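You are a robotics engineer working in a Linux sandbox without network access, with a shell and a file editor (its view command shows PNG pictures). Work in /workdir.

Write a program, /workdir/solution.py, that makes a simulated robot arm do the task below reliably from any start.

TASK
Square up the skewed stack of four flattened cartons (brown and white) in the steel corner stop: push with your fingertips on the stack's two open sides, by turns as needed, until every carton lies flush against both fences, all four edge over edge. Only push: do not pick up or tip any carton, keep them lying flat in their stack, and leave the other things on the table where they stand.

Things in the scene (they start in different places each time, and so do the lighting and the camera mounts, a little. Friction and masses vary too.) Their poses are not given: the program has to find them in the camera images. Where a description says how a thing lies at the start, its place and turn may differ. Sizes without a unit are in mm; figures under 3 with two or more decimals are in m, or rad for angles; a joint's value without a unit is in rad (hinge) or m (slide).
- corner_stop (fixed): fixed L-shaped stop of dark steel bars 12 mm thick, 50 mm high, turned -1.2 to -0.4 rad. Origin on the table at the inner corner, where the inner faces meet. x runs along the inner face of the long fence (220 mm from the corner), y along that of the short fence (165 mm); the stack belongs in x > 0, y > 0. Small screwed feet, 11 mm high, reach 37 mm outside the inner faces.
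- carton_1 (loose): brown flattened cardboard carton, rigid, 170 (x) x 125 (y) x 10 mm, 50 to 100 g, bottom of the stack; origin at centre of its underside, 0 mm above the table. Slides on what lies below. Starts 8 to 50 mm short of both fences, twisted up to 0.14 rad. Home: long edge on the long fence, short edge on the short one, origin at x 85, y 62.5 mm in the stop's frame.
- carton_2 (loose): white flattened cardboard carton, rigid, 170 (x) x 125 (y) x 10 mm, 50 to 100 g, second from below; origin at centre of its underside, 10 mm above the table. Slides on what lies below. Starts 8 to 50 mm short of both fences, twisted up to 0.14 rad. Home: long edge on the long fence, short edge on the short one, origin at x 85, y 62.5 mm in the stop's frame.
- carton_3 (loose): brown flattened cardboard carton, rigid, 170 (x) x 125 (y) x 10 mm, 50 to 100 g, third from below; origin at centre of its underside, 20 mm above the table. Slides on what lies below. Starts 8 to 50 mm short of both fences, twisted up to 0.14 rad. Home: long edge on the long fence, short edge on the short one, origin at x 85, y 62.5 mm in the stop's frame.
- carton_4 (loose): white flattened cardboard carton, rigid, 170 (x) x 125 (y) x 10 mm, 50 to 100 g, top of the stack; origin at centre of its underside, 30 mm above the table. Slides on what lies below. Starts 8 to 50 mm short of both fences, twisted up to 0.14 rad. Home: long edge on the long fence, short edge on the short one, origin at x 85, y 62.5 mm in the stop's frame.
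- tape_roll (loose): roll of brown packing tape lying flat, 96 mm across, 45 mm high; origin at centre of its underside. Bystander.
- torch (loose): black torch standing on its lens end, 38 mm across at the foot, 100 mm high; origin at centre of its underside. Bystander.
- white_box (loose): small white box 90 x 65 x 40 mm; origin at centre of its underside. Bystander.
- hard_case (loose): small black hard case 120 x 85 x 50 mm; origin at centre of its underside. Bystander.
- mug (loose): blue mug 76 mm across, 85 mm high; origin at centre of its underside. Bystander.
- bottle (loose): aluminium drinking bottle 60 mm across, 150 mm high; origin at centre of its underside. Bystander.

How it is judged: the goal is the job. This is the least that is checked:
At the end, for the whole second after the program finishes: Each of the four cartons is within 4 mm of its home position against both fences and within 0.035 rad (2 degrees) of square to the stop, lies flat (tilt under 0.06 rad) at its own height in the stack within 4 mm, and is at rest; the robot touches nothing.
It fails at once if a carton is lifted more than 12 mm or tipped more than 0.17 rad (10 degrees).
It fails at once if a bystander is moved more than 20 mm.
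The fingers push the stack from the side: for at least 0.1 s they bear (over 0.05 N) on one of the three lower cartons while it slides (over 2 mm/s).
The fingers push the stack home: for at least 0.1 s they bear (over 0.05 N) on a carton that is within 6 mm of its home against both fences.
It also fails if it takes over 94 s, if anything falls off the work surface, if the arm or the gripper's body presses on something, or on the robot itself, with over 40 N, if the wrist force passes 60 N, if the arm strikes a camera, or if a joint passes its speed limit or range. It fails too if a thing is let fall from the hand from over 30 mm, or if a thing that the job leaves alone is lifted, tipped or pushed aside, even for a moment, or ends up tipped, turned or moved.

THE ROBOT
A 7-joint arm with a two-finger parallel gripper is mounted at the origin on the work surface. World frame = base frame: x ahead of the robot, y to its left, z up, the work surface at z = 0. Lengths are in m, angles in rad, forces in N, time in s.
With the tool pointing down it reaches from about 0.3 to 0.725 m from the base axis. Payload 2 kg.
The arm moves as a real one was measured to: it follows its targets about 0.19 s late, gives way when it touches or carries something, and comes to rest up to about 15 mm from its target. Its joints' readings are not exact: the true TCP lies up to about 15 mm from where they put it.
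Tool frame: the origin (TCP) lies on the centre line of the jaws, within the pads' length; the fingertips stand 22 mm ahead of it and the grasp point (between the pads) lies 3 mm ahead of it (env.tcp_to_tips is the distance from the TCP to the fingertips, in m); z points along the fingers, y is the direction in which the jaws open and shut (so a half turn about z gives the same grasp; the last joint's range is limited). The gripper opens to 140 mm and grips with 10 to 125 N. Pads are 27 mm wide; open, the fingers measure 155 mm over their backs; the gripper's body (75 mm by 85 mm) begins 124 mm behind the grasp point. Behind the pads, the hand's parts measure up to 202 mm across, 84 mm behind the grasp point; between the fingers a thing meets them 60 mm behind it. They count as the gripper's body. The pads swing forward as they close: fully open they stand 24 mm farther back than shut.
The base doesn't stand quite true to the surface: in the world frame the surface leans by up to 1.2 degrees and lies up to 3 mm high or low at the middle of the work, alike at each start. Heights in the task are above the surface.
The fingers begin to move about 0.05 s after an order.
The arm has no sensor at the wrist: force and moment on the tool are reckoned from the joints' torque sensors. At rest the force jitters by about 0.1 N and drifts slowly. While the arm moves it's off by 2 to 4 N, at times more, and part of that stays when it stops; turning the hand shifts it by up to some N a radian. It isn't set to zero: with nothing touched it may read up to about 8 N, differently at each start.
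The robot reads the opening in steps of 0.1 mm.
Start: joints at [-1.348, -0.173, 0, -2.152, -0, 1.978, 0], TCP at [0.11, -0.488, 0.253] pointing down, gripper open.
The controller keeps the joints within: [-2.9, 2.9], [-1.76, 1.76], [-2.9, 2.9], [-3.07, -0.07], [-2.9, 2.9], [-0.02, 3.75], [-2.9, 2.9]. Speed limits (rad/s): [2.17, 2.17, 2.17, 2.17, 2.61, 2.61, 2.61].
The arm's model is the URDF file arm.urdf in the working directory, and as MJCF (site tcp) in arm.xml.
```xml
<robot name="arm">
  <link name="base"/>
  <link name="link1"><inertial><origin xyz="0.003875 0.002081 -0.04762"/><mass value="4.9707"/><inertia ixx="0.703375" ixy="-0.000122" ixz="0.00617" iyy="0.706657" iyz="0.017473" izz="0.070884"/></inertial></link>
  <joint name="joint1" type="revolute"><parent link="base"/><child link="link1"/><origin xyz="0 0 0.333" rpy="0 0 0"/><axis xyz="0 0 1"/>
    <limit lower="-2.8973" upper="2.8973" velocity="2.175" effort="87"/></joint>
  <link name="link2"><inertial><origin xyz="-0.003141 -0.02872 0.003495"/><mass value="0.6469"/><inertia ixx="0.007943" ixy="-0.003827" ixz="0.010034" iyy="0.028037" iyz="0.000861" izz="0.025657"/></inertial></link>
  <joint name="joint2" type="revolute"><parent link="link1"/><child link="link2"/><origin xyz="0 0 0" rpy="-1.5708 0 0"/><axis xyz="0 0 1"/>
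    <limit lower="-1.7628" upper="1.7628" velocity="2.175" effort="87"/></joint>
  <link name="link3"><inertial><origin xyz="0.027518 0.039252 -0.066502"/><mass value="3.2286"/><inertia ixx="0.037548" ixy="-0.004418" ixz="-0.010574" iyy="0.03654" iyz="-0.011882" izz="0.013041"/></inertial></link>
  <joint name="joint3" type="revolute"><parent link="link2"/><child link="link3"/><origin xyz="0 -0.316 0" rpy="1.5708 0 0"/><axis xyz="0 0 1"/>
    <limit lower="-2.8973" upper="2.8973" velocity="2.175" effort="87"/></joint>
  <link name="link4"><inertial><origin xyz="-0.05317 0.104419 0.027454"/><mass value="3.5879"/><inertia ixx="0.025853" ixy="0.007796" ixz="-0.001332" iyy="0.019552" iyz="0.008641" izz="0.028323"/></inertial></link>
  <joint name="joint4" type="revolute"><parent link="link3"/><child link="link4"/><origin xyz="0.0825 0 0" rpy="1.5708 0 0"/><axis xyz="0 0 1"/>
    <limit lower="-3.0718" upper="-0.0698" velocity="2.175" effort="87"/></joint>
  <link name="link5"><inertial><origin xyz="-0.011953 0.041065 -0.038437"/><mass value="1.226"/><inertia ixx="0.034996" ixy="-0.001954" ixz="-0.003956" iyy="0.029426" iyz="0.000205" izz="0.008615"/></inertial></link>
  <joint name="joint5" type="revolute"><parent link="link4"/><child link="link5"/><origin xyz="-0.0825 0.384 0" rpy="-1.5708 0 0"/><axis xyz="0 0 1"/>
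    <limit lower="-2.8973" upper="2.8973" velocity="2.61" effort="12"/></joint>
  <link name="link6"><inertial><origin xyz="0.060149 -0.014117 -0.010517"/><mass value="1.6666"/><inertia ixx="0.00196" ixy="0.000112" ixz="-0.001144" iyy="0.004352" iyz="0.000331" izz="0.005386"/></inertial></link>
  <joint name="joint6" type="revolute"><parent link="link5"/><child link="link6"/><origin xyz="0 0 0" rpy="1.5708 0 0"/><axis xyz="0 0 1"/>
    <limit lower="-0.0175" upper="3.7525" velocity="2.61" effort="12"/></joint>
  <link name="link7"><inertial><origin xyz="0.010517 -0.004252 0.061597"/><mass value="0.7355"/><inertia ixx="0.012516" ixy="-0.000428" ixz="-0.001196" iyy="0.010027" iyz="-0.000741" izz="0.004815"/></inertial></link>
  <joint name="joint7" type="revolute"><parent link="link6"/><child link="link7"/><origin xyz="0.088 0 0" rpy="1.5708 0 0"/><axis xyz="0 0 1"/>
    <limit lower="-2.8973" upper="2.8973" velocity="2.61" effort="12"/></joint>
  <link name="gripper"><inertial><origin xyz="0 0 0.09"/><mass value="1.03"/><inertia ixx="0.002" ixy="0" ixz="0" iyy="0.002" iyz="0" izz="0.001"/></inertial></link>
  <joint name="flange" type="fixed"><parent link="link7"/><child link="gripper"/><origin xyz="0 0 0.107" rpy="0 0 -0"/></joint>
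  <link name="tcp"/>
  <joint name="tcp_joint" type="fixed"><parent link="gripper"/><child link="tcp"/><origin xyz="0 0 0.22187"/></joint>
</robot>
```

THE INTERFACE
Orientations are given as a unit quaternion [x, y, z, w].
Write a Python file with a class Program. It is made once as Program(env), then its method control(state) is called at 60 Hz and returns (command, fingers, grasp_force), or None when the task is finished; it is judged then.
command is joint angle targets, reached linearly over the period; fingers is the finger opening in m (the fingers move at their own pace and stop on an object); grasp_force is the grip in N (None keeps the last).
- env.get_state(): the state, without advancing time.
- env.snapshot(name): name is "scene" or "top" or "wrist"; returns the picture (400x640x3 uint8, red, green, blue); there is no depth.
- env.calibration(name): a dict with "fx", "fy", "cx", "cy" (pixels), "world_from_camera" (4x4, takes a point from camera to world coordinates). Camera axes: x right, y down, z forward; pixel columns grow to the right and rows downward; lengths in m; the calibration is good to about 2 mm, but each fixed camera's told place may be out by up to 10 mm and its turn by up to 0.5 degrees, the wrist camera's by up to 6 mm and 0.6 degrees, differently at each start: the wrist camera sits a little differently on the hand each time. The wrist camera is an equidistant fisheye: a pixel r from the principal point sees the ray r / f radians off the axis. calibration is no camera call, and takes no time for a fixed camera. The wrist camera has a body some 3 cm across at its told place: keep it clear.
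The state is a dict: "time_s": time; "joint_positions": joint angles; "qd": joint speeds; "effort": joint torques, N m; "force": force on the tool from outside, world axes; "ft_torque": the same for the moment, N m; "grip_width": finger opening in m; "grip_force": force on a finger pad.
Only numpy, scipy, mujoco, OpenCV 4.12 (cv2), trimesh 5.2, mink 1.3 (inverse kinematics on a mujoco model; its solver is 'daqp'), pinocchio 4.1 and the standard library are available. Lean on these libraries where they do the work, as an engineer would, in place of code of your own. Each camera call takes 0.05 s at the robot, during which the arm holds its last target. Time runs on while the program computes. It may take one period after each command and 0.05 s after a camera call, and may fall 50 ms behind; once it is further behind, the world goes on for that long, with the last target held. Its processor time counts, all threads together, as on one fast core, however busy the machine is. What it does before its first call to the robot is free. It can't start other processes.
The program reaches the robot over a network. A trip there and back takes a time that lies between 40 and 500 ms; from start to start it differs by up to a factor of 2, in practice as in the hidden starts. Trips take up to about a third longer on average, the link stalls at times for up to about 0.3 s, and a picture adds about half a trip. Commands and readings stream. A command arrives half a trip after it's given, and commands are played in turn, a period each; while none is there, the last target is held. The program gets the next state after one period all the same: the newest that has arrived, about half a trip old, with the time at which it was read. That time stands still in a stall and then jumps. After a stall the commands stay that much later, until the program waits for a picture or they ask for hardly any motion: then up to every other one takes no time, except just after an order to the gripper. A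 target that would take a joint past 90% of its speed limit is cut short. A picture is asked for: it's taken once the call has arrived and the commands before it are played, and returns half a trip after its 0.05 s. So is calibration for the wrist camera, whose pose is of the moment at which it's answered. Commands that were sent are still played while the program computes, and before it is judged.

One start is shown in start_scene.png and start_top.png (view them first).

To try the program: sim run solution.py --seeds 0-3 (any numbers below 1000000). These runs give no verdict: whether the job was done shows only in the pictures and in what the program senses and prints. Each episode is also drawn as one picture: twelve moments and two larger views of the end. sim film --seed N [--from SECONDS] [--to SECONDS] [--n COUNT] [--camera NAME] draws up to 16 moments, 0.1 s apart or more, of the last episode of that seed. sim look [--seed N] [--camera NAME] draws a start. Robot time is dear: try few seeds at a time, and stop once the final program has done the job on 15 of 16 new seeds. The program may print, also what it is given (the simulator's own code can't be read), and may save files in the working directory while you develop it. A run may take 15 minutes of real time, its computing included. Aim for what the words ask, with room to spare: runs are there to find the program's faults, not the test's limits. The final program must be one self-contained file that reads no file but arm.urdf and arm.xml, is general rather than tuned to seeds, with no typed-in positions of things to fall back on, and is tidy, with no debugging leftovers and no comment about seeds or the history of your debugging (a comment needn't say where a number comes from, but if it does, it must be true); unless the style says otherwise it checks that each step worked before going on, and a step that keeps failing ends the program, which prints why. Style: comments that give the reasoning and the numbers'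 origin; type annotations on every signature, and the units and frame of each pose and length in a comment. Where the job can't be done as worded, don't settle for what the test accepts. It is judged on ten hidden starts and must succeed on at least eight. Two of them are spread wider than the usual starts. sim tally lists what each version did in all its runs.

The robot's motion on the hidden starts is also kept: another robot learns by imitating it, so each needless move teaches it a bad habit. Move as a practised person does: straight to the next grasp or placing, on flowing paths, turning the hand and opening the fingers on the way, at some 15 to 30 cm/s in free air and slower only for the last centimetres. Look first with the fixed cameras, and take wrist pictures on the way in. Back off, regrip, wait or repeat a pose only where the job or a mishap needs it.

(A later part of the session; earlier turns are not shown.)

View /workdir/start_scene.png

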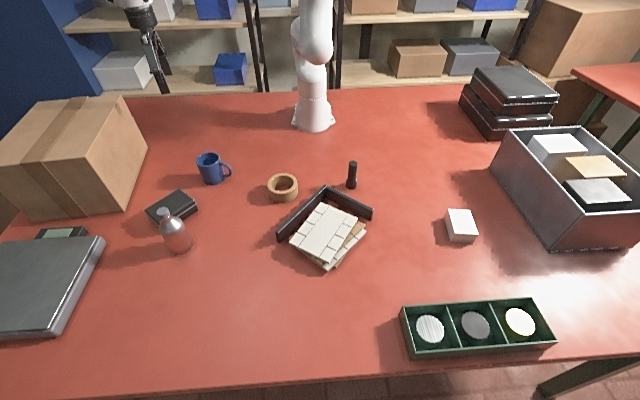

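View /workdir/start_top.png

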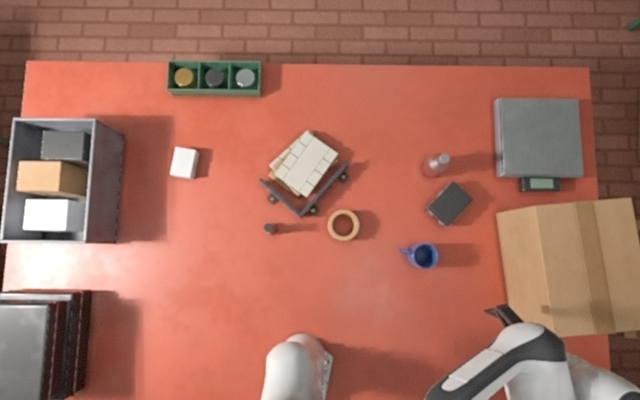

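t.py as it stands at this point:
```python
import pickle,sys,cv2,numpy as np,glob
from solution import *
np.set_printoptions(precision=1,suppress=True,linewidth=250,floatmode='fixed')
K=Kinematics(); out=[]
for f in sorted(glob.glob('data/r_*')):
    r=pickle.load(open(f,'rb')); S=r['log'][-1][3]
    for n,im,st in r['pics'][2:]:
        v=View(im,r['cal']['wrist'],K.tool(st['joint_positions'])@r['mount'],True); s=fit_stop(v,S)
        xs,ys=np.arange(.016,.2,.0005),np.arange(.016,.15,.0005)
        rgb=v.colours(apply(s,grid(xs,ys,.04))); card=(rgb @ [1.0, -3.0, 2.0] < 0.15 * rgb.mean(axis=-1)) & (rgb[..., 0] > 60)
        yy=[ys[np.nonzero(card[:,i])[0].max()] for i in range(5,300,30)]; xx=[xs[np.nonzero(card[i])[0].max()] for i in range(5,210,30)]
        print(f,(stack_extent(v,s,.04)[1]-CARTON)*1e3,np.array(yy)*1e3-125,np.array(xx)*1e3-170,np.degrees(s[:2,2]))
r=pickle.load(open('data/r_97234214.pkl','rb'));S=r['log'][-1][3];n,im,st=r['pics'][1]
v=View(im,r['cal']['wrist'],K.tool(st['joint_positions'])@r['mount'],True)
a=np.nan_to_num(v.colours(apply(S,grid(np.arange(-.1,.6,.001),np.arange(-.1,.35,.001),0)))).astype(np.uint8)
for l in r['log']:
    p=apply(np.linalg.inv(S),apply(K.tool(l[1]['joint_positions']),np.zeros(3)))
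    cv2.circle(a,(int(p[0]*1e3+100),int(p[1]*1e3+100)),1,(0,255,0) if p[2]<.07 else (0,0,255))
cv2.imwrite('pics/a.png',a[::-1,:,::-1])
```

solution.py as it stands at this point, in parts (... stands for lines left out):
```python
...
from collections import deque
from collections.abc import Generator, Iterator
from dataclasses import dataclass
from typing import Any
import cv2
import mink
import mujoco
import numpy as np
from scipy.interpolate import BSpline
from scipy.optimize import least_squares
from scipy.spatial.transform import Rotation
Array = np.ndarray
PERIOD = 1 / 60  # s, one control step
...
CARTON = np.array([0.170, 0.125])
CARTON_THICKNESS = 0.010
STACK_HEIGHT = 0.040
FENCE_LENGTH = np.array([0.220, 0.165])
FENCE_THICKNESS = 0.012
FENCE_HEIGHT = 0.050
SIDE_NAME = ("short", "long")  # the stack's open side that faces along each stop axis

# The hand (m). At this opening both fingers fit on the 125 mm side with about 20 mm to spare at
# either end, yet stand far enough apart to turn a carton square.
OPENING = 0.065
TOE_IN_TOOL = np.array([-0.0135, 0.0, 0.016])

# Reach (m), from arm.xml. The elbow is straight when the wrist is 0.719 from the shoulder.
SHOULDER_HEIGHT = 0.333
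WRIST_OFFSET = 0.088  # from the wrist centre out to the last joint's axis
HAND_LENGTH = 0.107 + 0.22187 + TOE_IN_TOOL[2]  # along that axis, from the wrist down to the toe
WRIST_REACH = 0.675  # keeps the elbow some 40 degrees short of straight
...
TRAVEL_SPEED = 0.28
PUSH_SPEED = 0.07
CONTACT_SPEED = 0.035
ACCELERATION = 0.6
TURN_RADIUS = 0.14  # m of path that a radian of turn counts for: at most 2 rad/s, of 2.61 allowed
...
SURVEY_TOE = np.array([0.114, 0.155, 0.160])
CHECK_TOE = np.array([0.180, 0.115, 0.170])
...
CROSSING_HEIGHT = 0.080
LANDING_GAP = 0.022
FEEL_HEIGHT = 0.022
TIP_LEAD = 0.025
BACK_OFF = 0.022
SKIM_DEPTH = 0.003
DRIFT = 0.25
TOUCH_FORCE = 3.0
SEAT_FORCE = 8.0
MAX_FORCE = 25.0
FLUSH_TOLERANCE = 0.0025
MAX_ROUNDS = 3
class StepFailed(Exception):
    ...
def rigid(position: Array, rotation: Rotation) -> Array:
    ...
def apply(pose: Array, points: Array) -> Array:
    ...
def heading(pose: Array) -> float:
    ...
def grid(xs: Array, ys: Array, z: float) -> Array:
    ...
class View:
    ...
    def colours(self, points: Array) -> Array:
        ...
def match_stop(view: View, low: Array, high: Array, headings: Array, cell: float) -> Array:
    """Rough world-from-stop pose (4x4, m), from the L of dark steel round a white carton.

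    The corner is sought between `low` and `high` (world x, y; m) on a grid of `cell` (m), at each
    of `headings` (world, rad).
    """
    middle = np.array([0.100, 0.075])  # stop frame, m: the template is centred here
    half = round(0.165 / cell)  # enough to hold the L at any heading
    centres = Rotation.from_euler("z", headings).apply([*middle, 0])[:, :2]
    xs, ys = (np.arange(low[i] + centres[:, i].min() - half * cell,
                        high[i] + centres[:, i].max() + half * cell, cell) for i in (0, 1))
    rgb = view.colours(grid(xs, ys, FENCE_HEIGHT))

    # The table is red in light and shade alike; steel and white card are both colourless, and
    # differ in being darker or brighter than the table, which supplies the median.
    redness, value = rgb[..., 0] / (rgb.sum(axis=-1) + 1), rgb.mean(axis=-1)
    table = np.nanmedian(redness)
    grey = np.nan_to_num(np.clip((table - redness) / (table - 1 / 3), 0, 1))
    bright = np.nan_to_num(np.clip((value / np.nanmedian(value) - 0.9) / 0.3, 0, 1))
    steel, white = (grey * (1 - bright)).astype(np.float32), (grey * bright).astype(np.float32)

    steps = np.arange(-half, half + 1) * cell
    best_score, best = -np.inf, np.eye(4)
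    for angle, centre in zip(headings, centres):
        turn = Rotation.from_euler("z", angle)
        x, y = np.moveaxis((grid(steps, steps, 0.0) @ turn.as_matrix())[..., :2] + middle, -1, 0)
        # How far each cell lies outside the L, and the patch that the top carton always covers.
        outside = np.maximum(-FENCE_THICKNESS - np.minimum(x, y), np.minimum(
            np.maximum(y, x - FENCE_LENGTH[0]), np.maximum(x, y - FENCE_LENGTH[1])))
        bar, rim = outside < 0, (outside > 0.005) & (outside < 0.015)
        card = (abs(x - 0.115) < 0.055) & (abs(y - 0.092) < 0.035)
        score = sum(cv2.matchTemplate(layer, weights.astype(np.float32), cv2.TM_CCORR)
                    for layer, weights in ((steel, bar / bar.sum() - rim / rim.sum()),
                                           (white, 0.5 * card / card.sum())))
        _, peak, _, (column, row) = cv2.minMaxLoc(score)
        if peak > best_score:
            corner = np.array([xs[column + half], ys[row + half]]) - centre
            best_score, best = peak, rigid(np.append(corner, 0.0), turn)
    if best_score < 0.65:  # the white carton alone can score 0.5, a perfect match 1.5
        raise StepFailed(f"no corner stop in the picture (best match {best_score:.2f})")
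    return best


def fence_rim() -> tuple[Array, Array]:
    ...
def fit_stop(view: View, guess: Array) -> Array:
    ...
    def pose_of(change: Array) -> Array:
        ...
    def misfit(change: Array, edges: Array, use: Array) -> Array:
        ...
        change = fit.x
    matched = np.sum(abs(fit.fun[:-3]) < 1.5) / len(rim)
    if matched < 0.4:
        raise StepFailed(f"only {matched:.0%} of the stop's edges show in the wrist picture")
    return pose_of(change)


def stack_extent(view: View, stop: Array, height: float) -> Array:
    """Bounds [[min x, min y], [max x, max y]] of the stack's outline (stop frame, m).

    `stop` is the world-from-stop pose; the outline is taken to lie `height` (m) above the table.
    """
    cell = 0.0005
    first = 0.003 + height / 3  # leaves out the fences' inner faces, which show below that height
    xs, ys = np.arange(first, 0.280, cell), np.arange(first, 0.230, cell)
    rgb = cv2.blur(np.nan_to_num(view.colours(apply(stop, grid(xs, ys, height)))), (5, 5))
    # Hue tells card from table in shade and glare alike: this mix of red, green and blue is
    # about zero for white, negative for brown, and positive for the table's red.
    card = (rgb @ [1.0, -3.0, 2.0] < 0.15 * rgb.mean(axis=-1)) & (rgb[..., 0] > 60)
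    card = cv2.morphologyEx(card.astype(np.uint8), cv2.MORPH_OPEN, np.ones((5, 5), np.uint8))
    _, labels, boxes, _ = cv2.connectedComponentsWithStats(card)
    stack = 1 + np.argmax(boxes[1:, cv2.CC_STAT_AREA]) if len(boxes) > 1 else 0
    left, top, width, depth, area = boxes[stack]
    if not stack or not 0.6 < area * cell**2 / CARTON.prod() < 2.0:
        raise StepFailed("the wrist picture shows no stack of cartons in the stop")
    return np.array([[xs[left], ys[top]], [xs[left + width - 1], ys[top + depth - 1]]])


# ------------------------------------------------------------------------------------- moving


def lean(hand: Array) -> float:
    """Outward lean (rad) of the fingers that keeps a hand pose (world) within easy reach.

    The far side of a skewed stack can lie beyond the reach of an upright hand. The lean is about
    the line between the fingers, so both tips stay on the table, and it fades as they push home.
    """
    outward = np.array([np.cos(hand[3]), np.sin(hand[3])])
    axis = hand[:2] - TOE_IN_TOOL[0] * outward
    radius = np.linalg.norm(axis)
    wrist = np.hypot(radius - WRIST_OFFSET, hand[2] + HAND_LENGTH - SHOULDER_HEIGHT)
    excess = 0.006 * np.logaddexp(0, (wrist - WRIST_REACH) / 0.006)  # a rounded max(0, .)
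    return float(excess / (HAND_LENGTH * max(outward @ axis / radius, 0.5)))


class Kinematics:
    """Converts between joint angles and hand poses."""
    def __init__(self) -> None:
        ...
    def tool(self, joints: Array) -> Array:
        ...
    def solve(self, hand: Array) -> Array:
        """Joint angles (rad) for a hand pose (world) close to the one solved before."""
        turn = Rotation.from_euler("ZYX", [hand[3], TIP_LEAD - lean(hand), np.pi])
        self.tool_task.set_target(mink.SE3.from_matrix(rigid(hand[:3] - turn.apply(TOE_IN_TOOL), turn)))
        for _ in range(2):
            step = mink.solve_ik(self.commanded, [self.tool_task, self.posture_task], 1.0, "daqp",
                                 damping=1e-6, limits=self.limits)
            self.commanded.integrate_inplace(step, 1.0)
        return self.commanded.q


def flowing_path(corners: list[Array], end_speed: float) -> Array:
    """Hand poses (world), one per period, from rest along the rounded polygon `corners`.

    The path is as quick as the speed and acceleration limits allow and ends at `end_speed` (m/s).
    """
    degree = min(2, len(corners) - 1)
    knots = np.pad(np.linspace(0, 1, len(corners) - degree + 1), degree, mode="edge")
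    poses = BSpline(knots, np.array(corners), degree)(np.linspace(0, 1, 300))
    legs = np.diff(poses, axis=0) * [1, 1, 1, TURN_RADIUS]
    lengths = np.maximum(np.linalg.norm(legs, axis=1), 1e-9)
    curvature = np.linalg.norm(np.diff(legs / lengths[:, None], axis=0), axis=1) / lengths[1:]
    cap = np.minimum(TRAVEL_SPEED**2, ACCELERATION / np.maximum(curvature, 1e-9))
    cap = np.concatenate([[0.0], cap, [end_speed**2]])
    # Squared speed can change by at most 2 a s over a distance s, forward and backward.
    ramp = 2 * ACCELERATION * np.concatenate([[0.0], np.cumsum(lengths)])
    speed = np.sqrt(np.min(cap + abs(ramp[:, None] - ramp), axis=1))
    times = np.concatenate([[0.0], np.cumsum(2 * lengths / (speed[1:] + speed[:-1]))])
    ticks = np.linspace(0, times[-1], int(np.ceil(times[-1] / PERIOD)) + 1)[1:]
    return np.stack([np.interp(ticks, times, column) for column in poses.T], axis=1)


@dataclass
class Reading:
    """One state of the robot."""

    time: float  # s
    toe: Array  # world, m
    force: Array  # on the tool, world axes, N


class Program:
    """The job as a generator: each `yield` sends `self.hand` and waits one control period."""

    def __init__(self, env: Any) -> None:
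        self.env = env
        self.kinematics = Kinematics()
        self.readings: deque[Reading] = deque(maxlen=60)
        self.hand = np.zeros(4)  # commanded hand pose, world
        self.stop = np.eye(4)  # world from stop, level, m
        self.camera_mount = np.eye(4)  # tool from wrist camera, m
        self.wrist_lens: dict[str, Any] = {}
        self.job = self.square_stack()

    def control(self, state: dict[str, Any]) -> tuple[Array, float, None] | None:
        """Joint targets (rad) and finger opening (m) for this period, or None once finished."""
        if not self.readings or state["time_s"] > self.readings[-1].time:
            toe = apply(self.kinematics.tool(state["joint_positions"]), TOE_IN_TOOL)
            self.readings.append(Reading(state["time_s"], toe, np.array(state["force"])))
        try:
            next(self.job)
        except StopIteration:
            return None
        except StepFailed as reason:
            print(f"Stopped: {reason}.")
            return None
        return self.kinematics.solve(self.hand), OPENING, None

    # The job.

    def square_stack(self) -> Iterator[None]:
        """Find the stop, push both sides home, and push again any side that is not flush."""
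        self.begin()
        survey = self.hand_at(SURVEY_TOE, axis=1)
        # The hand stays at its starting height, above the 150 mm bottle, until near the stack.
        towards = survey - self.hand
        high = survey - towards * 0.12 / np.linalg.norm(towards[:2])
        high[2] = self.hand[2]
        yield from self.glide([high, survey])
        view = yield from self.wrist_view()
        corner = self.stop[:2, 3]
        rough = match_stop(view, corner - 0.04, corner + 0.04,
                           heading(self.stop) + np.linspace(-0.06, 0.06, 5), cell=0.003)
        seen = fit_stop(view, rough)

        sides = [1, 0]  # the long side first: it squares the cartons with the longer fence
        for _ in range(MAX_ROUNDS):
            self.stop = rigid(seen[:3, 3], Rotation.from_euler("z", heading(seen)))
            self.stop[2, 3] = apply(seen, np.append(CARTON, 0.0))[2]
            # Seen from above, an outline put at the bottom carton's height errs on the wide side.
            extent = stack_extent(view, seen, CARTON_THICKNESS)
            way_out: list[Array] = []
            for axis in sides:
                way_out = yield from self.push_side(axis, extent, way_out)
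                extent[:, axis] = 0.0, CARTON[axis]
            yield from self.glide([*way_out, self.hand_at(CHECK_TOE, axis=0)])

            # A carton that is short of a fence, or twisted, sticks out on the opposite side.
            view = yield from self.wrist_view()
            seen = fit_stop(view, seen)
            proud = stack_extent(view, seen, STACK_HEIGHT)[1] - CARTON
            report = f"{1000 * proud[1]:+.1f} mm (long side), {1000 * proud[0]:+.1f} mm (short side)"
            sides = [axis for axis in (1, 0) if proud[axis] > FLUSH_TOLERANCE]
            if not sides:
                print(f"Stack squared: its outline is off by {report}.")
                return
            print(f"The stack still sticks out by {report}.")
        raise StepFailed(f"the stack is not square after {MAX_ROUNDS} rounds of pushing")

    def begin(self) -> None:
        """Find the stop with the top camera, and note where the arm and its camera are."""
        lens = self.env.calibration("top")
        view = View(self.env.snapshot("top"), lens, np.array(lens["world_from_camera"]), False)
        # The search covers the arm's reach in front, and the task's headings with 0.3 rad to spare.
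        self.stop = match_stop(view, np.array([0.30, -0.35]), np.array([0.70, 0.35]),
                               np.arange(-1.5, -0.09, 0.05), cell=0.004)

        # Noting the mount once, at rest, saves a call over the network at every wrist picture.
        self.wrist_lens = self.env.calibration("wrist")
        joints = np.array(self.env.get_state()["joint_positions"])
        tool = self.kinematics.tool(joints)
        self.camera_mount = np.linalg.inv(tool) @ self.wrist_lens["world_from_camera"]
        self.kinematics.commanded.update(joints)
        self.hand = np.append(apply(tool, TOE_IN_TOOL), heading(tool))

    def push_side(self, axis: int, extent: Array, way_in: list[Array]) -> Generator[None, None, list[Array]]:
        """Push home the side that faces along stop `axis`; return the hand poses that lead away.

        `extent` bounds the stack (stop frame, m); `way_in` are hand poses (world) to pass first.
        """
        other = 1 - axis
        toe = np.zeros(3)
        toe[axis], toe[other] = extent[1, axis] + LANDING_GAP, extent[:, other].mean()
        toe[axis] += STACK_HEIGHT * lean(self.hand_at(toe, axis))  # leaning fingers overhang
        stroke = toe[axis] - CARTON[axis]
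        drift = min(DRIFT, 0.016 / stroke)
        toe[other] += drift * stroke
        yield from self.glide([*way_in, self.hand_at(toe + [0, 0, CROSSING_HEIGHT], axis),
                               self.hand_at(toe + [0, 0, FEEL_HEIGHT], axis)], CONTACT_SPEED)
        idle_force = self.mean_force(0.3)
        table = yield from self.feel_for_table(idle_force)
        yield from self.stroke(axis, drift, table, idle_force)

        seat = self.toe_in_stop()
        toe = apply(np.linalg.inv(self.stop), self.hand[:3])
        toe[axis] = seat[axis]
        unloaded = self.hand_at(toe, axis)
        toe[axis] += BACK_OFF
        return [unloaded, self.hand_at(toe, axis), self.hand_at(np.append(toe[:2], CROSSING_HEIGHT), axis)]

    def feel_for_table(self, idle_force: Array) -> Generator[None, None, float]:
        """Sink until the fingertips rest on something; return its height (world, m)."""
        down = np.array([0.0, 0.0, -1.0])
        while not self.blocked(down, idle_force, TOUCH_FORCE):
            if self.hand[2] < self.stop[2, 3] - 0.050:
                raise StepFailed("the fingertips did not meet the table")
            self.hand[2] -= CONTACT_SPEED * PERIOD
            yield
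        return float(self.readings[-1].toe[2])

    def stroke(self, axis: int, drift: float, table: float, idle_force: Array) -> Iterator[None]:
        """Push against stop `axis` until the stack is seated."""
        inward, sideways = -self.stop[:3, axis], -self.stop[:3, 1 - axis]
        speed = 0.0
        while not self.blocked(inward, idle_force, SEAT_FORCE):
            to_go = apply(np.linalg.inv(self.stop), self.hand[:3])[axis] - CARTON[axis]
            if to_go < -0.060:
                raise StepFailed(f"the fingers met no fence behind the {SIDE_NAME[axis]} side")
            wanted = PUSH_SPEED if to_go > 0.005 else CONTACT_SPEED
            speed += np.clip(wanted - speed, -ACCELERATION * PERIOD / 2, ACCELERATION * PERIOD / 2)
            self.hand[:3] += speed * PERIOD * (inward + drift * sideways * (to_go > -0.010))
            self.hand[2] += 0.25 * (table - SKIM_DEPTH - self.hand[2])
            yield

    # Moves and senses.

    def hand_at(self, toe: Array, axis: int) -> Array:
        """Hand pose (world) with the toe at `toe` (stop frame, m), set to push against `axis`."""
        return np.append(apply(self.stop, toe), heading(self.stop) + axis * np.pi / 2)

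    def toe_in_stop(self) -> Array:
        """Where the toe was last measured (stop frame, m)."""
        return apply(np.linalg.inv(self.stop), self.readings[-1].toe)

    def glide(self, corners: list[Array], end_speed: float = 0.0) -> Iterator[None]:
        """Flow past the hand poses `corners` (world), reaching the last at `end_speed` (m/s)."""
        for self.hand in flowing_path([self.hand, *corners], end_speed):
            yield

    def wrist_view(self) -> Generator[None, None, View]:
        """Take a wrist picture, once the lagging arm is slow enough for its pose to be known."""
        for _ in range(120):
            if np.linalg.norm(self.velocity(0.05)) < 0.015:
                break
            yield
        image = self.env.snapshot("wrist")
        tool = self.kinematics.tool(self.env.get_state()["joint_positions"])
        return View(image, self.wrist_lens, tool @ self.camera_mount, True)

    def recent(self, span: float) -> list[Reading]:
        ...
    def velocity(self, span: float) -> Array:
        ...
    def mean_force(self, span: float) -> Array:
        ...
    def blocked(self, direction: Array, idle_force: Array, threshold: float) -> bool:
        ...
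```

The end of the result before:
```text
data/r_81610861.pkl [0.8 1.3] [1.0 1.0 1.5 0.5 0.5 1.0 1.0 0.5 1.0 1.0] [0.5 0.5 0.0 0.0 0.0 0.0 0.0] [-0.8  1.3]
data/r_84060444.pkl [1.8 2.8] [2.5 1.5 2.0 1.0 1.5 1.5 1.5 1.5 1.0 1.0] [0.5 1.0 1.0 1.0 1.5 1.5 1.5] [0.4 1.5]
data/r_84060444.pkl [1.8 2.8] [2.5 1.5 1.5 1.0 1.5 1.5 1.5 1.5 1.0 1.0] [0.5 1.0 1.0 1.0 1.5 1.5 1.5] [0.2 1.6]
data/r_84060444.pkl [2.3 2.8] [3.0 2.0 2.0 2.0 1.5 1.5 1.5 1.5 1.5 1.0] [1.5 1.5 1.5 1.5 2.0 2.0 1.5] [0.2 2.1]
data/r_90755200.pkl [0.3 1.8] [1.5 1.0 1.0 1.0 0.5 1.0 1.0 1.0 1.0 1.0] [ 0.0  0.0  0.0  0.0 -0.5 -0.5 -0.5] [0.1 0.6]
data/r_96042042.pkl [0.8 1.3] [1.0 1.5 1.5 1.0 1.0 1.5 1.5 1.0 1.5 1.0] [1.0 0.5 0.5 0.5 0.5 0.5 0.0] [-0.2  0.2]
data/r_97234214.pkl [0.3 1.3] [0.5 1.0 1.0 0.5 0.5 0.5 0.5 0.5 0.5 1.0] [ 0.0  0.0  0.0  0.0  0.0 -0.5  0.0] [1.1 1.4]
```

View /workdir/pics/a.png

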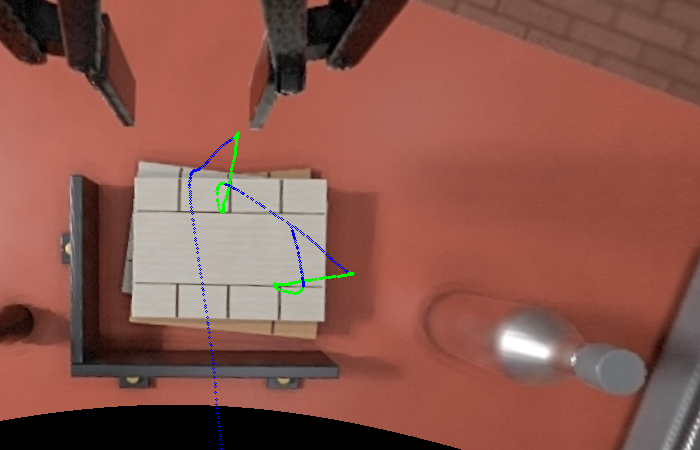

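```bash
cd /workdir; mkdir -p looks; for s in $(seq 10 57); do f=$(sim look --seed $s --camera top | grep -oP '/workdir\S+'); cp $f looks/$s.png; done
cat > t.py <<'E'
import pickle,numpy as np,cv2,re
src=open('solution.py').read().replace("    return best\n","    return best,best_score\n"); exec(src)
np.set_printoptions(precision=3,suppress=True)
c=pickle.load(open('data/p0_97234214.pkl','rb'))['top_cal']; T=[];R=[]
for s in range(10,58):
    im=cv2.imread(f'looks/{s}.png'); 
    S,sc=match_stop(View(im[...,::-1],c,c['world_from_camera'],False),np.array([0.30, -0.35]), np.array([0.70, 0.35]),np.arange(-1.5, -0.09, 0.05), cell=0.004)
    R.append([s,*S[:2,3],heading(S),sc])
    v=View(im,c,c['world_from_camera'],False); a=np.nan_to_num(v.colours(apply(S,grid(np.arange(-.15,.45,.0025),np.arange(-.15,.4,.0025),.05)))).astype(np.uint8)[::-1].copy()
    cv2.putText(a,str(s),(2,15),0,.5,(255,255,255)); T.append(a)
R=np.array(R);print(R.min(0),R.max(0));print(R[np.argsort(-R[:,1])[:6]]);print(R[np.argsort(R[:,4])[:4]]);print(R[np.argsort(R[:,2])[:4]])
cv2.imwrite('pics/a.png',np.vstack([np.hstack(T[i:i+8]) for i in range(0,48,8)]))
E
python t.py
```

View /workdir/pics/a.png

```text
[10.     0.383 -0.108 -1.2    0.778] [57.     0.59   0.18  -0.4    1.064]
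[[10.     0.59   0.043 -1.1    0.874]
 [55.     0.571  0.017 -1.05   0.996]
 [21.     0.545  0.1   -1.15   0.836]
 [11.     0.545  0.048 -1.15   0.973]
 [40.     0.545  0.092 -1.15   0.778]
 [32.     0.538  0.059 -0.8    1.064]]
[[40.     0.545  0.092 -1.15   0.778]
 [25.     0.529 -0.069 -0.9    0.781]
 [41.     0.521 -0.052 -0.55   0.782]
 [35.     0.415 -0.084 -0.45   0.794]]
[[14.     0.445 -0.108 -0.55   0.913]
 [54.     0.534 -0.099 -0.75   0.822]
 [38.     0.469 -0.097 -0.7    0.808]
 [24.     0.454 -0.085 -0.8    0.834]]
```

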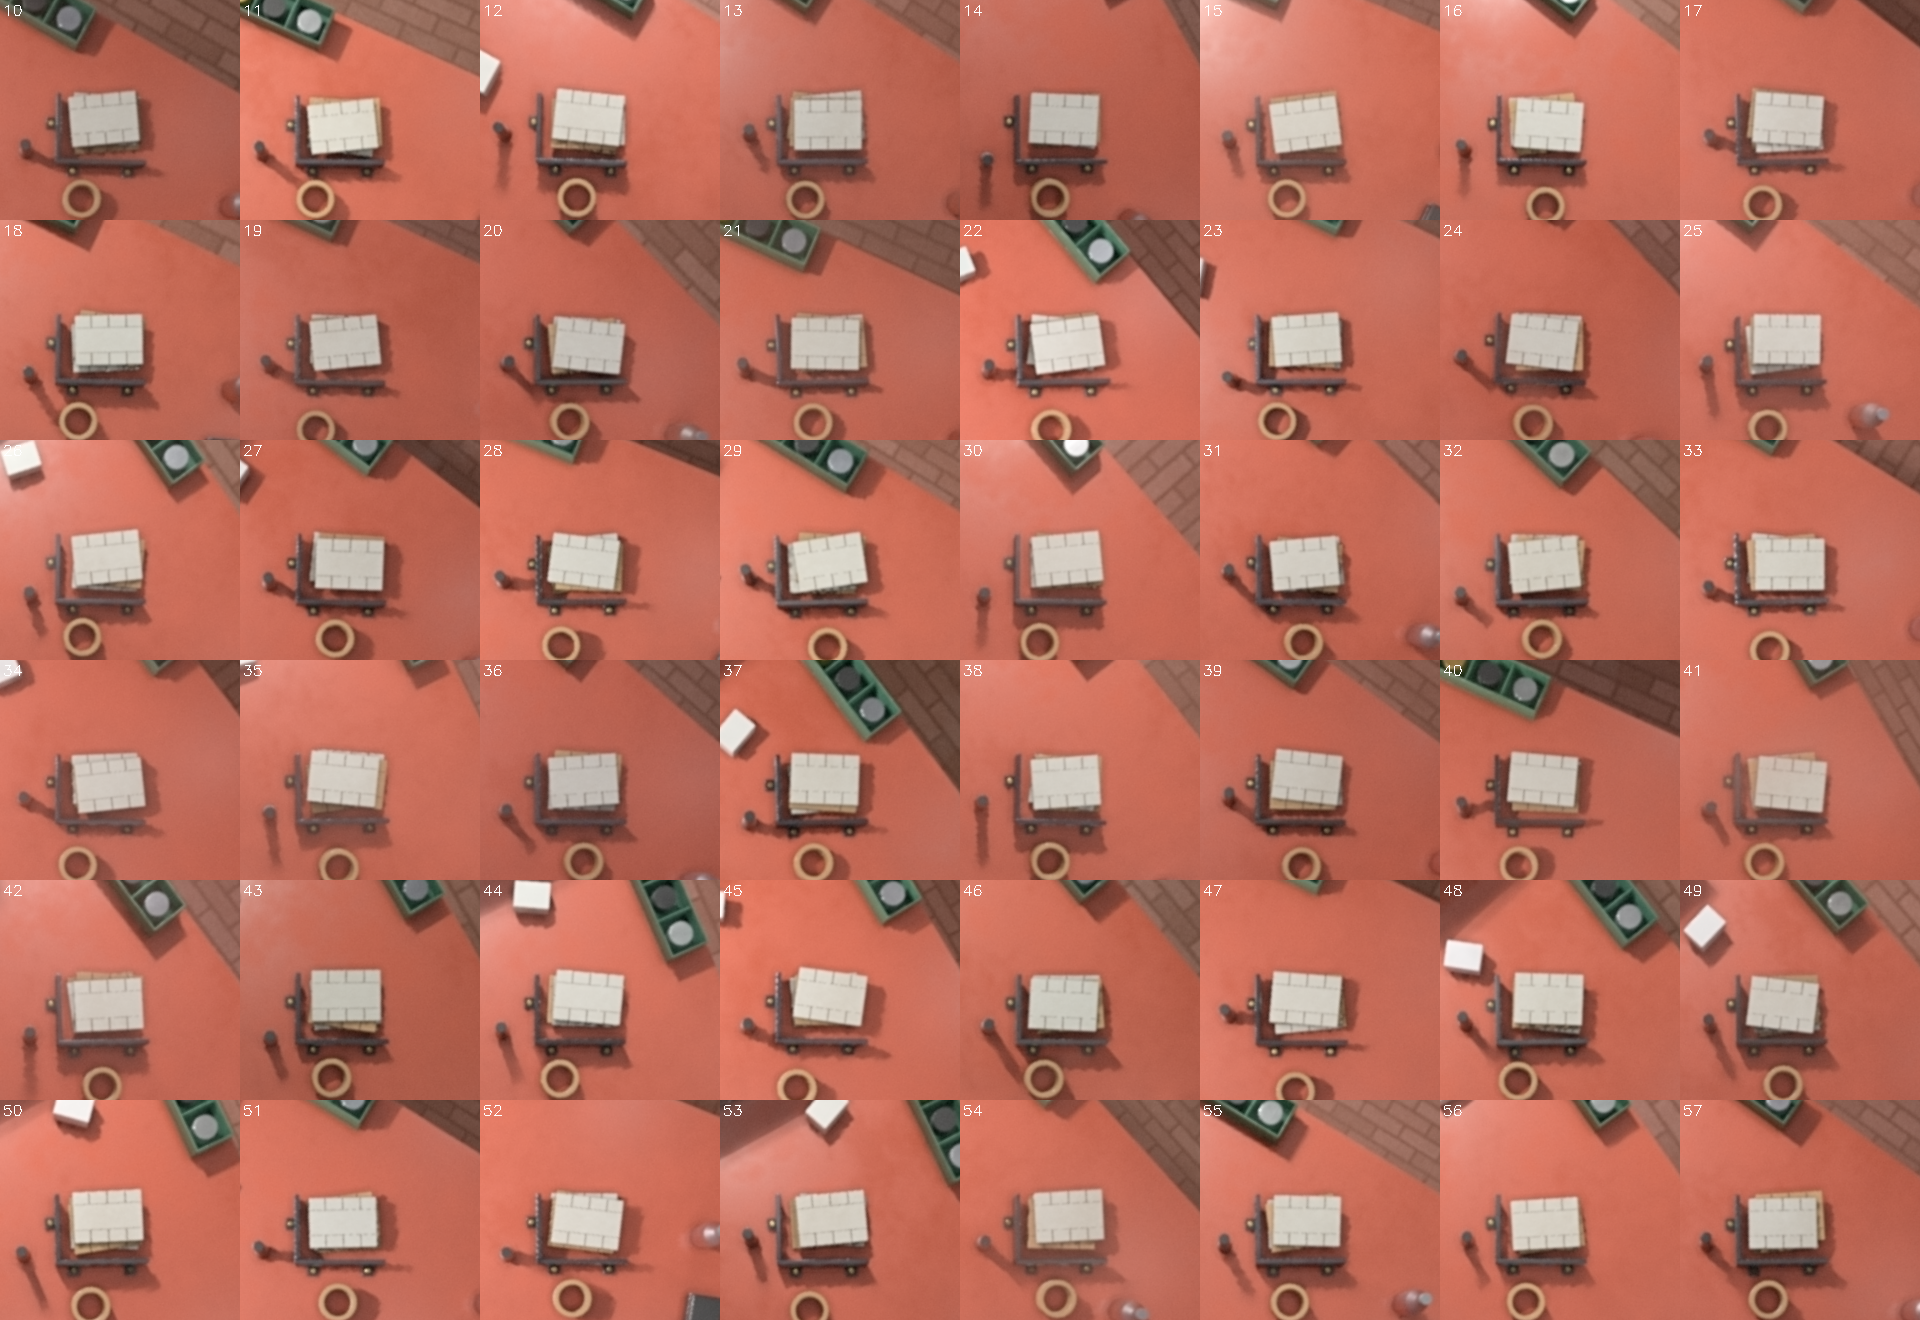

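```bash
cd /workdir; python - <<'E'
s=open('solution.py').read()
def between(a,b,new):
    global s
    i=s.index(a); j=s.index(b,i) if b else len(s); s=s[:i]+new+s[j:]

between("# The hand (m).","def rigid",'''# The hand (m, rad). At this opening both fingers fit on the 125 mm side with about 20 mm to spare
# at either end, yet stand far enough apart to turn a carton square.
OPENING = 0.065
TOE_IN_TOOL = np.array([-0.0135, 0.0, 0.016])  # half a pad's width; tips 6 mm back from shut
TIP_LEAD = 0.035  # the wrist gives about this much under a push, which brings the fingers upright

# Reach (m), from arm.xml. The elbow is straight when the wrist is 0.719 from the shoulder.
SHOULDER_HEIGHT = 0.333
WRIST_OFFSET = 0.088  # from the wrist centre out to the last joint's axis
HAND_LENGTH = 0.107 + 0.22187 + TOE_IN_TOOL[2]  # along that axis, from the wrist down to the toe
WRIST_REACH = 0.675  # keeps the elbow some 40 degrees short of straight

# Speeds (m/s, m/s^2).
TRAVEL_SPEED = 0.28
PUSH_SPEED = 0.08  # a carton coasts about 1 mm from this speed
CONTACT_SPEED = 0.035  # on the arm's 450 N/m or so, 0.3 s of delay then adds only 5 N
ACCELERATION = 0.6
TURN_RADIUS = 0.14  # m of path that a radian of turn counts for: at most 2 rad/s, of 2.61 allowed

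# Toe positions for the wrist pictures (stop frame, m). Both keep the two fences in view and the
# fingers off the stack's outline, and both are above the tallest bystander, the 150 mm bottle.
SURVEY_TOE = np.array([0.114, 0.160, 0.190])  # on the way to the long side
CHECK_TOE = np.array([0.185, 0.112, 0.180])  # above the short side, camera near the open corner

# Pushing (m, N).
CROSSING_HEIGHT = 0.080  # clears the 50 mm fences even though the lagging arm cuts corners
LANDING_GAP = 0.024  # covers some 12 mm of tracking error and 9 mm of camera error
SEEN_HEIGHT_DOUBT = 0.018  # the fingers met the table up to 10 mm above where the camera put it
FELT_HEIGHT_DOUBT = 0.007  # after a touch only the table's lean is left: 3 mm from side to side
SKIM_DEPTH = 0.003  # aiming this far into the table keeps the tips beside the 10 mm bottom carton
DRIFT = 0.016  # sideways over one stroke, so that friction holds the cartons to the other fence
SEAT_DOUBT = 0.015  # how far short of home the readings may put a seated toe
BACK_OFF = 0.022  # the fingers leave the cartons before they rise, or friction would lift them
TOUCH_FORCE = 4.0  # the top of the force reading's error in motion
SEAT_FORCE = 8.0  # about twice the friction of four 100 g cartons
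MAX_FORCE = 25.0  # ends a feel or a stroke regardless, well below the wrist's 60 N

FLUSH_TOLERANCE = 0.003  # m; a flush stack measures about 1 mm over, so this passes some 2 mm
MAX_ROUNDS = 3


class StepFailed(Exception):
    """A step did not work; the message says why."""


''')
s=s.replace("best_score < 0.65","best_score < 0.6")
between("def stack_extent","# ------------------------------------------------------------------------------------- moving",'''def stack_extent(view: View, stop: Array, height: float) -> Array:
    """Bounds [[min x, min y], [max x, max y]] of the stack's outline (stop frame, m).

    `stop` is the world-from-stop pose; the outline is taken to lie `height` (m) above the table.
    """
    cell = 0.0006
    first = 0.003 + height / 3  # leaves out the fences' inner faces, which show down to that height
    xs, ys = (np.arange(first, size + 0.090, cell) for size in CARTON)
    points = grid(xs, ys, height)
    rgb = cv2.blur(np.nan_to_num(view.colours(apply(stop, points))), (3, 3))

    # Hue tells card from table in light and shade alike: this mix of red, green and blue is about
    # zero for white, negative for brown and positive for the table's red. The light's tint shifts
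    # it, so the divide is set between a patch that the top carton always covers and the table.
    hue = rgb @ np.float32([1, -3, 2]) / (rgb.mean(axis=-1) + 1)
    white = np.median(hue[(abs(points[..., :2] - [0.115, 0.092]) < 0.025).all(axis=-1)])
    table = np.percentile(hue, 80)
    card = (hue < white + 0.3 * (table - white)) & (rgb[..., 0] > 60)
    card = cv2.morphologyEx(card.astype(np.uint8), cv2.MORPH_OPEN, np.ones((5, 5), np.uint8))
    _, labels, stats, _ = cv2.connectedComponentsWithStats(card)
    areas = stats[1:, cv2.CC_STAT_AREA] * cell**2 / CARTON.prod()
    if not 0.6 < areas.max(initial=0) < 2.0:
        raise StepFailed("the wrist picture shows no stack of cartons in the stop")

    # Each bound is passed by a tenth of its side, so that blur at a shadow's edge can't set it.
    stack = labels == 1 + areas.argmax()
    bounds = []
    for lines, places in ((stack, xs), (stack.T, ys)):
        lines = lines[lines.any(axis=1)]
        bounds.append([np.percentile(places[lines.argmax(axis=1)], 10),
                       np.percentile(places[::-1][lines[:, ::-1].argmax(axis=1)], 90)])
    return np.array(bounds).T


''')
s=s.replace('''        self.tool_task.set_target(mink.SE3.from_matrix(rigid(hand[:3] - turn.apply(TOE_IN_TOOL), turn)))
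''','''        tool = rigid(hand[:3] - turn.apply(TOE_IN_TOOL), turn)
        self.tool_task.set_target(mink.SE3.from_matrix(tool))
''')
s=s.replace('''        self.camera_mount = np.eye(4)  # tool''','''        self.height_doubt = SEEN_HEIGHT_DOUBT  # m that the table may lie above `self.stop`
        self.way_out: list[Array] = []  # hand poses (world) that lead clear of the stack
        self.camera_mount = np.eye(4)  # tool''')
between("    def square_stack","    def begin",'''    def square_stack(self) -> Iterator[None]:
        """Find the stop, push both sides home, and push again any side that is not flush."""
        self.begin()
        extent, _ = yield from self.look(SURVEY_TOE, axis=1)
        due = [1, 0]  # the long side first: its longer fence squares the cartons best
        for _ in range(MAX_ROUNDS):
            try:
                while due:
                    yield from self.push_side(due[0], extent)
                    extent[:, due[0]] = 0.0, CARTON[due[0]]
                    due.pop(0)
            except StepFailed as reason:
                print(f"Looking again: {reason}.")

            # A carton that is short of a fence, or twisted, sticks out on the opposite side.
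            extent, proud = yield from self.look(CHECK_TOE, axis=0)
            print(f"The stack sticks out by {1000 * proud[1]:.1f} mm on its long side "
                  f"and {1000 * proud[0]:.1f} mm on its short side.")
            # A side that jammed goes last: pushing the other one may free it.
            due = [axis for axis in (1, 0) if proud[axis] > FLUSH_TOLERANCE and axis not in due
                   ] + due[::-1]
            if not due:
                print("The stack is square in the stop.")
                return
        raise StepFailed(f"the stack is not square after {MAX_ROUNDS} rounds of pushing")

''')
between("    def push_side","    # Moves and senses.",'''    def look(self, toe: Array, axis: int) -> Generator[None, None, tuple[Array, Array]]:
        """Go to `toe` (stop frame, m), facing `axis`, and find the stop afresh from the wrist.

        Returns generous bounds of the stack to land by, and how far it sticks out past its home
        along x and y (both stop frame, m).
        """
        for rise in (0.0, 0.050):  # a second try is made from higher up, for a wider view
            yield from self.glide([self.hand_at(toe + [0, 0, rise], axis)])
            view = yield from self.wrist_view()
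            corner = self.stop[:2, 3]
            try:
                rough = match_stop(view, corner - 0.04, corner + 0.04,
                                   heading(self.stop) + np.linspace(-0.06, 0.06, 5), cell=0.003)
                seen = fit_stop(view, rough)
                # From above, an outline put at the bottom carton's height errs on the wide side.
                extent = stack_extent(view, seen, CARTON_THICKNESS)
                proud = stack_extent(view, seen, STACK_HEIGHT)[1] - CARTON
            except StepFailed as reason:
                print(f"Poor view: {reason}.")
                continue
            # Moves are planned level, at the table's height under the stack's open corner.
            self.stop = rigid(seen[:3, 3], Rotation.from_euler("z", heading(seen)))
            self.stop[2, 3] = apply(seen, np.append(CARTON, 0.0))[2]
            self.height_doubt = SEEN_HEIGHT_DOUBT
            return extent, proud
        raise StepFailed("the wrist camera could not make out the stop and the stack")

    def push_side(self, axis: int, extent: Array) -> Iterator[None]:
        """Push home the side facing along stop `axis`; `extent` (stop frame, m) bounds the stack."""
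        other = 1 - axis
        toe = np.zeros(3)
        toe[axis] = extent[1, axis] + LANDING_GAP
        toe[axis] += STACK_HEIGHT * lean(self.hand_at(toe + extent[1, other] / 2 * np.eye(3)[other], axis))
        stroke = toe[axis] - CARTON[axis]
        drift = min(DRIFT, 0.3 * stroke)  # no steeper than the pads' friction can follow
        toe[other] = extent[:, other].mean() + 0.75 * drift  # near the middle when it seats
        yield from self.glide([self.hand_at(toe + [0, 0, CROSSING_HEIGHT], axis),
                               self.hand_at(toe + [0, 0, self.height_doubt + 0.003], axis)],
                              CONTACT_SPEED)
        idle_force = self.mean_force(0.3)
        yield from self.feel_for_table(idle_force)
        yield from self.stroke(axis, drift / stroke, idle_force)

    def feel_for_table(self, idle_force: Array) -> Iterator[None]:
        """Sink until the fingertips rest on the table, and take its height from them.

        Neither camera nor joints give the height well enough to aim for the bottom carton's edge.
        `idle_force` is the force reading in free air (world axes, N).
        """
        self.way_out = [self.hand + [0, 0, CROSSING_HEIGHT, 0]]
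        while not self.blocked(np.array([0.0, 0.0, -1.0]), idle_force, TOUCH_FORCE):
            if self.hand[2] < self.stop[2, 3] - 0.050:
                raise StepFailed("the fingertips did not meet the table")
            self.hand[2] -= CONTACT_SPEED * PERIOD
            yield
        height = self.in_stop(self.readings[-1].toe)[2]
        if height > self.height_doubt:
            raise StepFailed(f"the fingertips met something {1000 * height:.0f} mm above the table")
        self.stop[2, 3] += height
        self.height_doubt = FELT_HEIGHT_DOUBT

    def stroke(self, axis: int, slant: float, idle_force: Array) -> Iterator[None]:
        """Skim along the table against stop `axis` until the fence bears the push.

        The stroke drifts `slant` m toward the other fence for each m forward. `idle_force` is the
        force reading in free air (world axes, N).
        """
        inward, sideways = -self.stop[:3, axis], -self.stop[:3, 1 - axis]
        table, speed, seated = self.stop[2, 3], 0.0, False
        # The arm is soft: its target has to pass home by some 30 to 45 mm to build up the force.
        while not seated and (to_go := self.in_stop(self.hand[:3])[axis] - CARTON[axis]) > -0.075:
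            wanted = PUSH_SPEED if to_go > 0 else CONTACT_SPEED
            speed += np.clip(wanted - speed, -ACCELERATION * PERIOD, ACCELERATION * PERIOD)
            self.hand[:3] += speed * PERIOD * (inward + slant * sideways * (to_go > -0.005))
            table = min(table, self.readings[-1].toe[2])  # follows the table where it falls away
            self.hand[2] += 0.25 * (table - SKIM_DEPTH - self.hand[2])  # eases off the touch
            yield
            seated = self.blocked(inward, idle_force, SEAT_FORCE)

        seat = self.in_stop(self.readings[-1].toe)[axis]
        unloaded = self.hand + np.append(inward * (self.in_stop(self.hand[:3])[axis] - seat), 0.0)
        clear = unloaded - np.append(inward * BACK_OFF, 0.0)
        self.way_out = [unloaded, clear, clear + [0, 0, CROSSING_HEIGHT, 0]]
        if not seated:
            raise StepFailed(f"the push on the {SIDE_NAME[axis]} side met no fence")
        if seat > CARTON[axis] + SEAT_DOUBT:
            raise StepFailed(f"the push on the {SIDE_NAME[axis]} side jammed "
                             f"{1000 * (seat - CARTON[axis]):.0f} mm short of home")

''')
s=s.replace('''        toe[axis] = extent[1, axis] + LANDING_GAP
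        toe[axis] += STACK_HEIGHT * lean(self.hand_at(toe + extent[1, other] / 2 * np.eye(3)[other], axis))
''','''        toe[axis], toe[other] = extent[1, axis] + LANDING_GAP, extent[:, other].mean()
        toe[axis] += STACK_HEIGHT * lean(self.hand_at(toe, axis))  # leaning fingers overhang
''').replace("toe[other] = extent[:, other].mean() + 0.75 * drift  # near the middle when it seats","toe[other] += 0.75 * drift  # so that the stroke ends near the middle of the side")
between("    def toe_in_stop","    def wrist_view",'''    def in_stop(self, point: Array) -> Array:
        """A world point (m) in the stop's frame."""
        return apply(np.linalg.inv(self.stop), point)

    def glide(self, corners: list[Array], end_speed: float = 0.0) -> Iterator[None]:
        """Leave the stack and flow past the hand poses `corners` (world) to the last of them.

        The hand arrives there at `end_speed` (m/s).
        """
        path = flowing_path([self.hand, *self.way_out, *corners], end_speed)
        self.way_out = []
        for hand in path:
            self.hand = hand
            yield

''')
s=s.replace("for _ in range(120):","for _ in range(round(2.0 / PERIOD)):")
open('solution.py','w').write(s)
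E
cat > t.py <<'E'
import pickle,sys,cv2,numpy as np,glob,time
from solution import *
np.set_printoptions(precision=1,suppress=True,linewidth=250,floatmode='fixed')
K=Kinematics(); out=[]
for f in sorted(glob.glob('data/r_*')):
    r=pickle.load(open(f,'rb')); S=r['log'][-1][3]
    for n,im,st in r['pics'][1:]:
        v=View(im,r['cal']['wrist'],K.tool(st['joint_positions'])@r['mount'],True); c=S[:2,3]+.01;t=time.process_time()
        s=fit_stop(v,match_stop(v,c-.04,c+.04,heading(S)+.02+np.linspace(-.06,.06,5),.003))
        print(f,(stack_extent(v,s,.04)[1]-CARTON)*1e3,stack_extent(v,s,.01).ravel()*1e3,'%.2f'%(time.process_time()-t))
# reach and field of view at extreme stop poses
M=r['mount'];c=r['cal']['wrist'];P=Program(None)
for x,y,a in [(.55,.0,-1.15),(.55,-.14,-1.2),(.58,-.16,-1.3),(.58,.15,-1.2),(.58,.15,-.35),(.58,-.15,-.35),(.40,0,-.8)]:
    P.stop=rigid([x,y,0],Rotation.from_euler('z',a)); K.commanded.update(r['log'][0][1]['joint_positions']); T=K.tool(K.commanded.q); h=np.append(apply(T,TOE_IN_TOOL),heading(T)); o=f'{x,y,a}'; vm=0;em=0
    for toe,ax in ((SURVEY_TOE,1),([.13,.22,0],1),([.12,.125,0],1),([.25,.075,0],0),([.17,.06,0],0),(CHECK_TOE,0)):
        g=P.hand_at(np.array(toe),ax); q0=K.commanded.q
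        for h in flowing_path([h,g],0):
            q=K.solve(h); vm=max(vm,abs(q-q0).max()*60); q0=q; em=max(em,np.linalg.norm(apply(K.tool(q),TOE_IN_TOOL)-h[:3]))
        o+=' | lean %.0f q4 %.2f'%(np.degrees(lean(h)),q[3])
        if toe[2]>0:
            X,Y,Z=apply(np.linalg.inv(K.tool(q)@M)@P.stop,fence_rim()[0]).T; oo=np.hypot(X,Y); o+=' vmin %.0f'%(c['cy']+c['fy']*Y*np.arctan2(oo,Z)/oo).min()
    print(o,'qd %.2f err %.1f'%(vm,em*1e3))
E
python t.py
```

```text
data/r_81610861.pkl [46.7 46.1] [ 20.7  29.1 225.9 176.7] 0.36
data/r_81610861.pkl [0.5 0.5] [  6.3   6.3 173.7 126.9] 0.38
data/r_84060444.pkl [35.7 52.7] [ 16.5  21.3 214.5 184.5] 0.29
data/r_84060444.pkl [1.1 1.1] [  6.3   6.3 174.3 128.7] 0.37
data/r_84060444.pkl [1.1 1.1] [  6.3   6.3 174.3 128.1] 0.40
data/r_84060444.pkl [1.4 1.1] [  6.3   6.3 174.3 128.7] 0.43
data/r_90755200.pkl [45.5 50.3] [ 24.3  29.1 225.9 183.3] 0.40
data/r_90755200.pkl [-0.1  1.1] [  6.3   6.3 174.9 127.5] 0.34
data/r_96042042.pkl [28.7 41.9] [ 14.7  21.9 208.5 171.9] 0.34
data/r_96042042.pkl [-0.1  0.5] [  6.3   6.3 174.3 126.3] 0.50
data/r_97234214.pkl [43.1 50.9] [ 25.5  15.3 222.3 183.3] 0.45
data/r_97234214.pkl [-0.7  0.5] [  6.3   6.3 174.3 126.9] 0.43
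(0.55, 0.0, -1.15) | lean 4 q4 -1.09 vmin 28 | lean 10 q4 -1.07 | lean 0 q4 -1.36 | lean 0 q4 -1.18 | lean 0 q4 -1.57 | lean 3 q4 -1.13 vmin 8 qd 2.80 err 0.0
(0.55, -0.14, -1.2) | lean 8 q4 -1.10 vmin 17 | lean 14 q4 -1.07 | lean 0 q4 -1.21 | lean 8 q4 -1.09 | lean 0 q4 -1.34 | lean 11 q4 -1.11 vmin -12 qd 2.80 err 0.0
(0.58, -0.16, -1.3) | lean 14 q4 -1.09 vmin 1 | lean 20 q4 -1.02 | lean 4 q4 -1.09 | lean 14 q4 -1.08 | lean 1 q4 -1.17 | lean 18 q4 -1.10 vmin -34 qd 2.81 err 0.0
(0.58, 0.15, -1.2) | lean 10 q4 -1.08 vmin 14 | lean 15 q4 -1.05 | lean 0 q4 -1.14 | lean 0 q4 -1.25 | lean 0 q4 -1.54 | lean 7 q4 -1.09 vmin -2 qd 2.80 err 0.0
(0.58, 0.15, -0.35) | lean 16 q4 -1.10 vmin -2 | lean 21 q4 -1.03 | lean 4 q4 -1.12 | lean 19 q4 -1.03 | lean 5 q4 -1.09 | lean 17 q4 -1.09 vmin -32 qd 2.80 err 0.0
(0.58, -0.15, -0.35) | lean 5 q4 -1.10 vmin 26 | lean 7 q4 -1.09 | lean 0 q4 -1.30 | lean 18 q4 -1.03 | lean 4 q4 -1.07 | lean 13 q4 -1.08 vmin -18 qd 2.80 err 0.0
(0.4, 0, -0.8) | lean 0 q4 -1.81 vmin 39 | lean 0 q4 -1.72 | lean 0 q4 -2.06 | lean 0 q4 -1.77 | lean 0 q4 -2.08 | lean 0 q4 -1.75 vmin 17 qd 2.80 err 0.0
```

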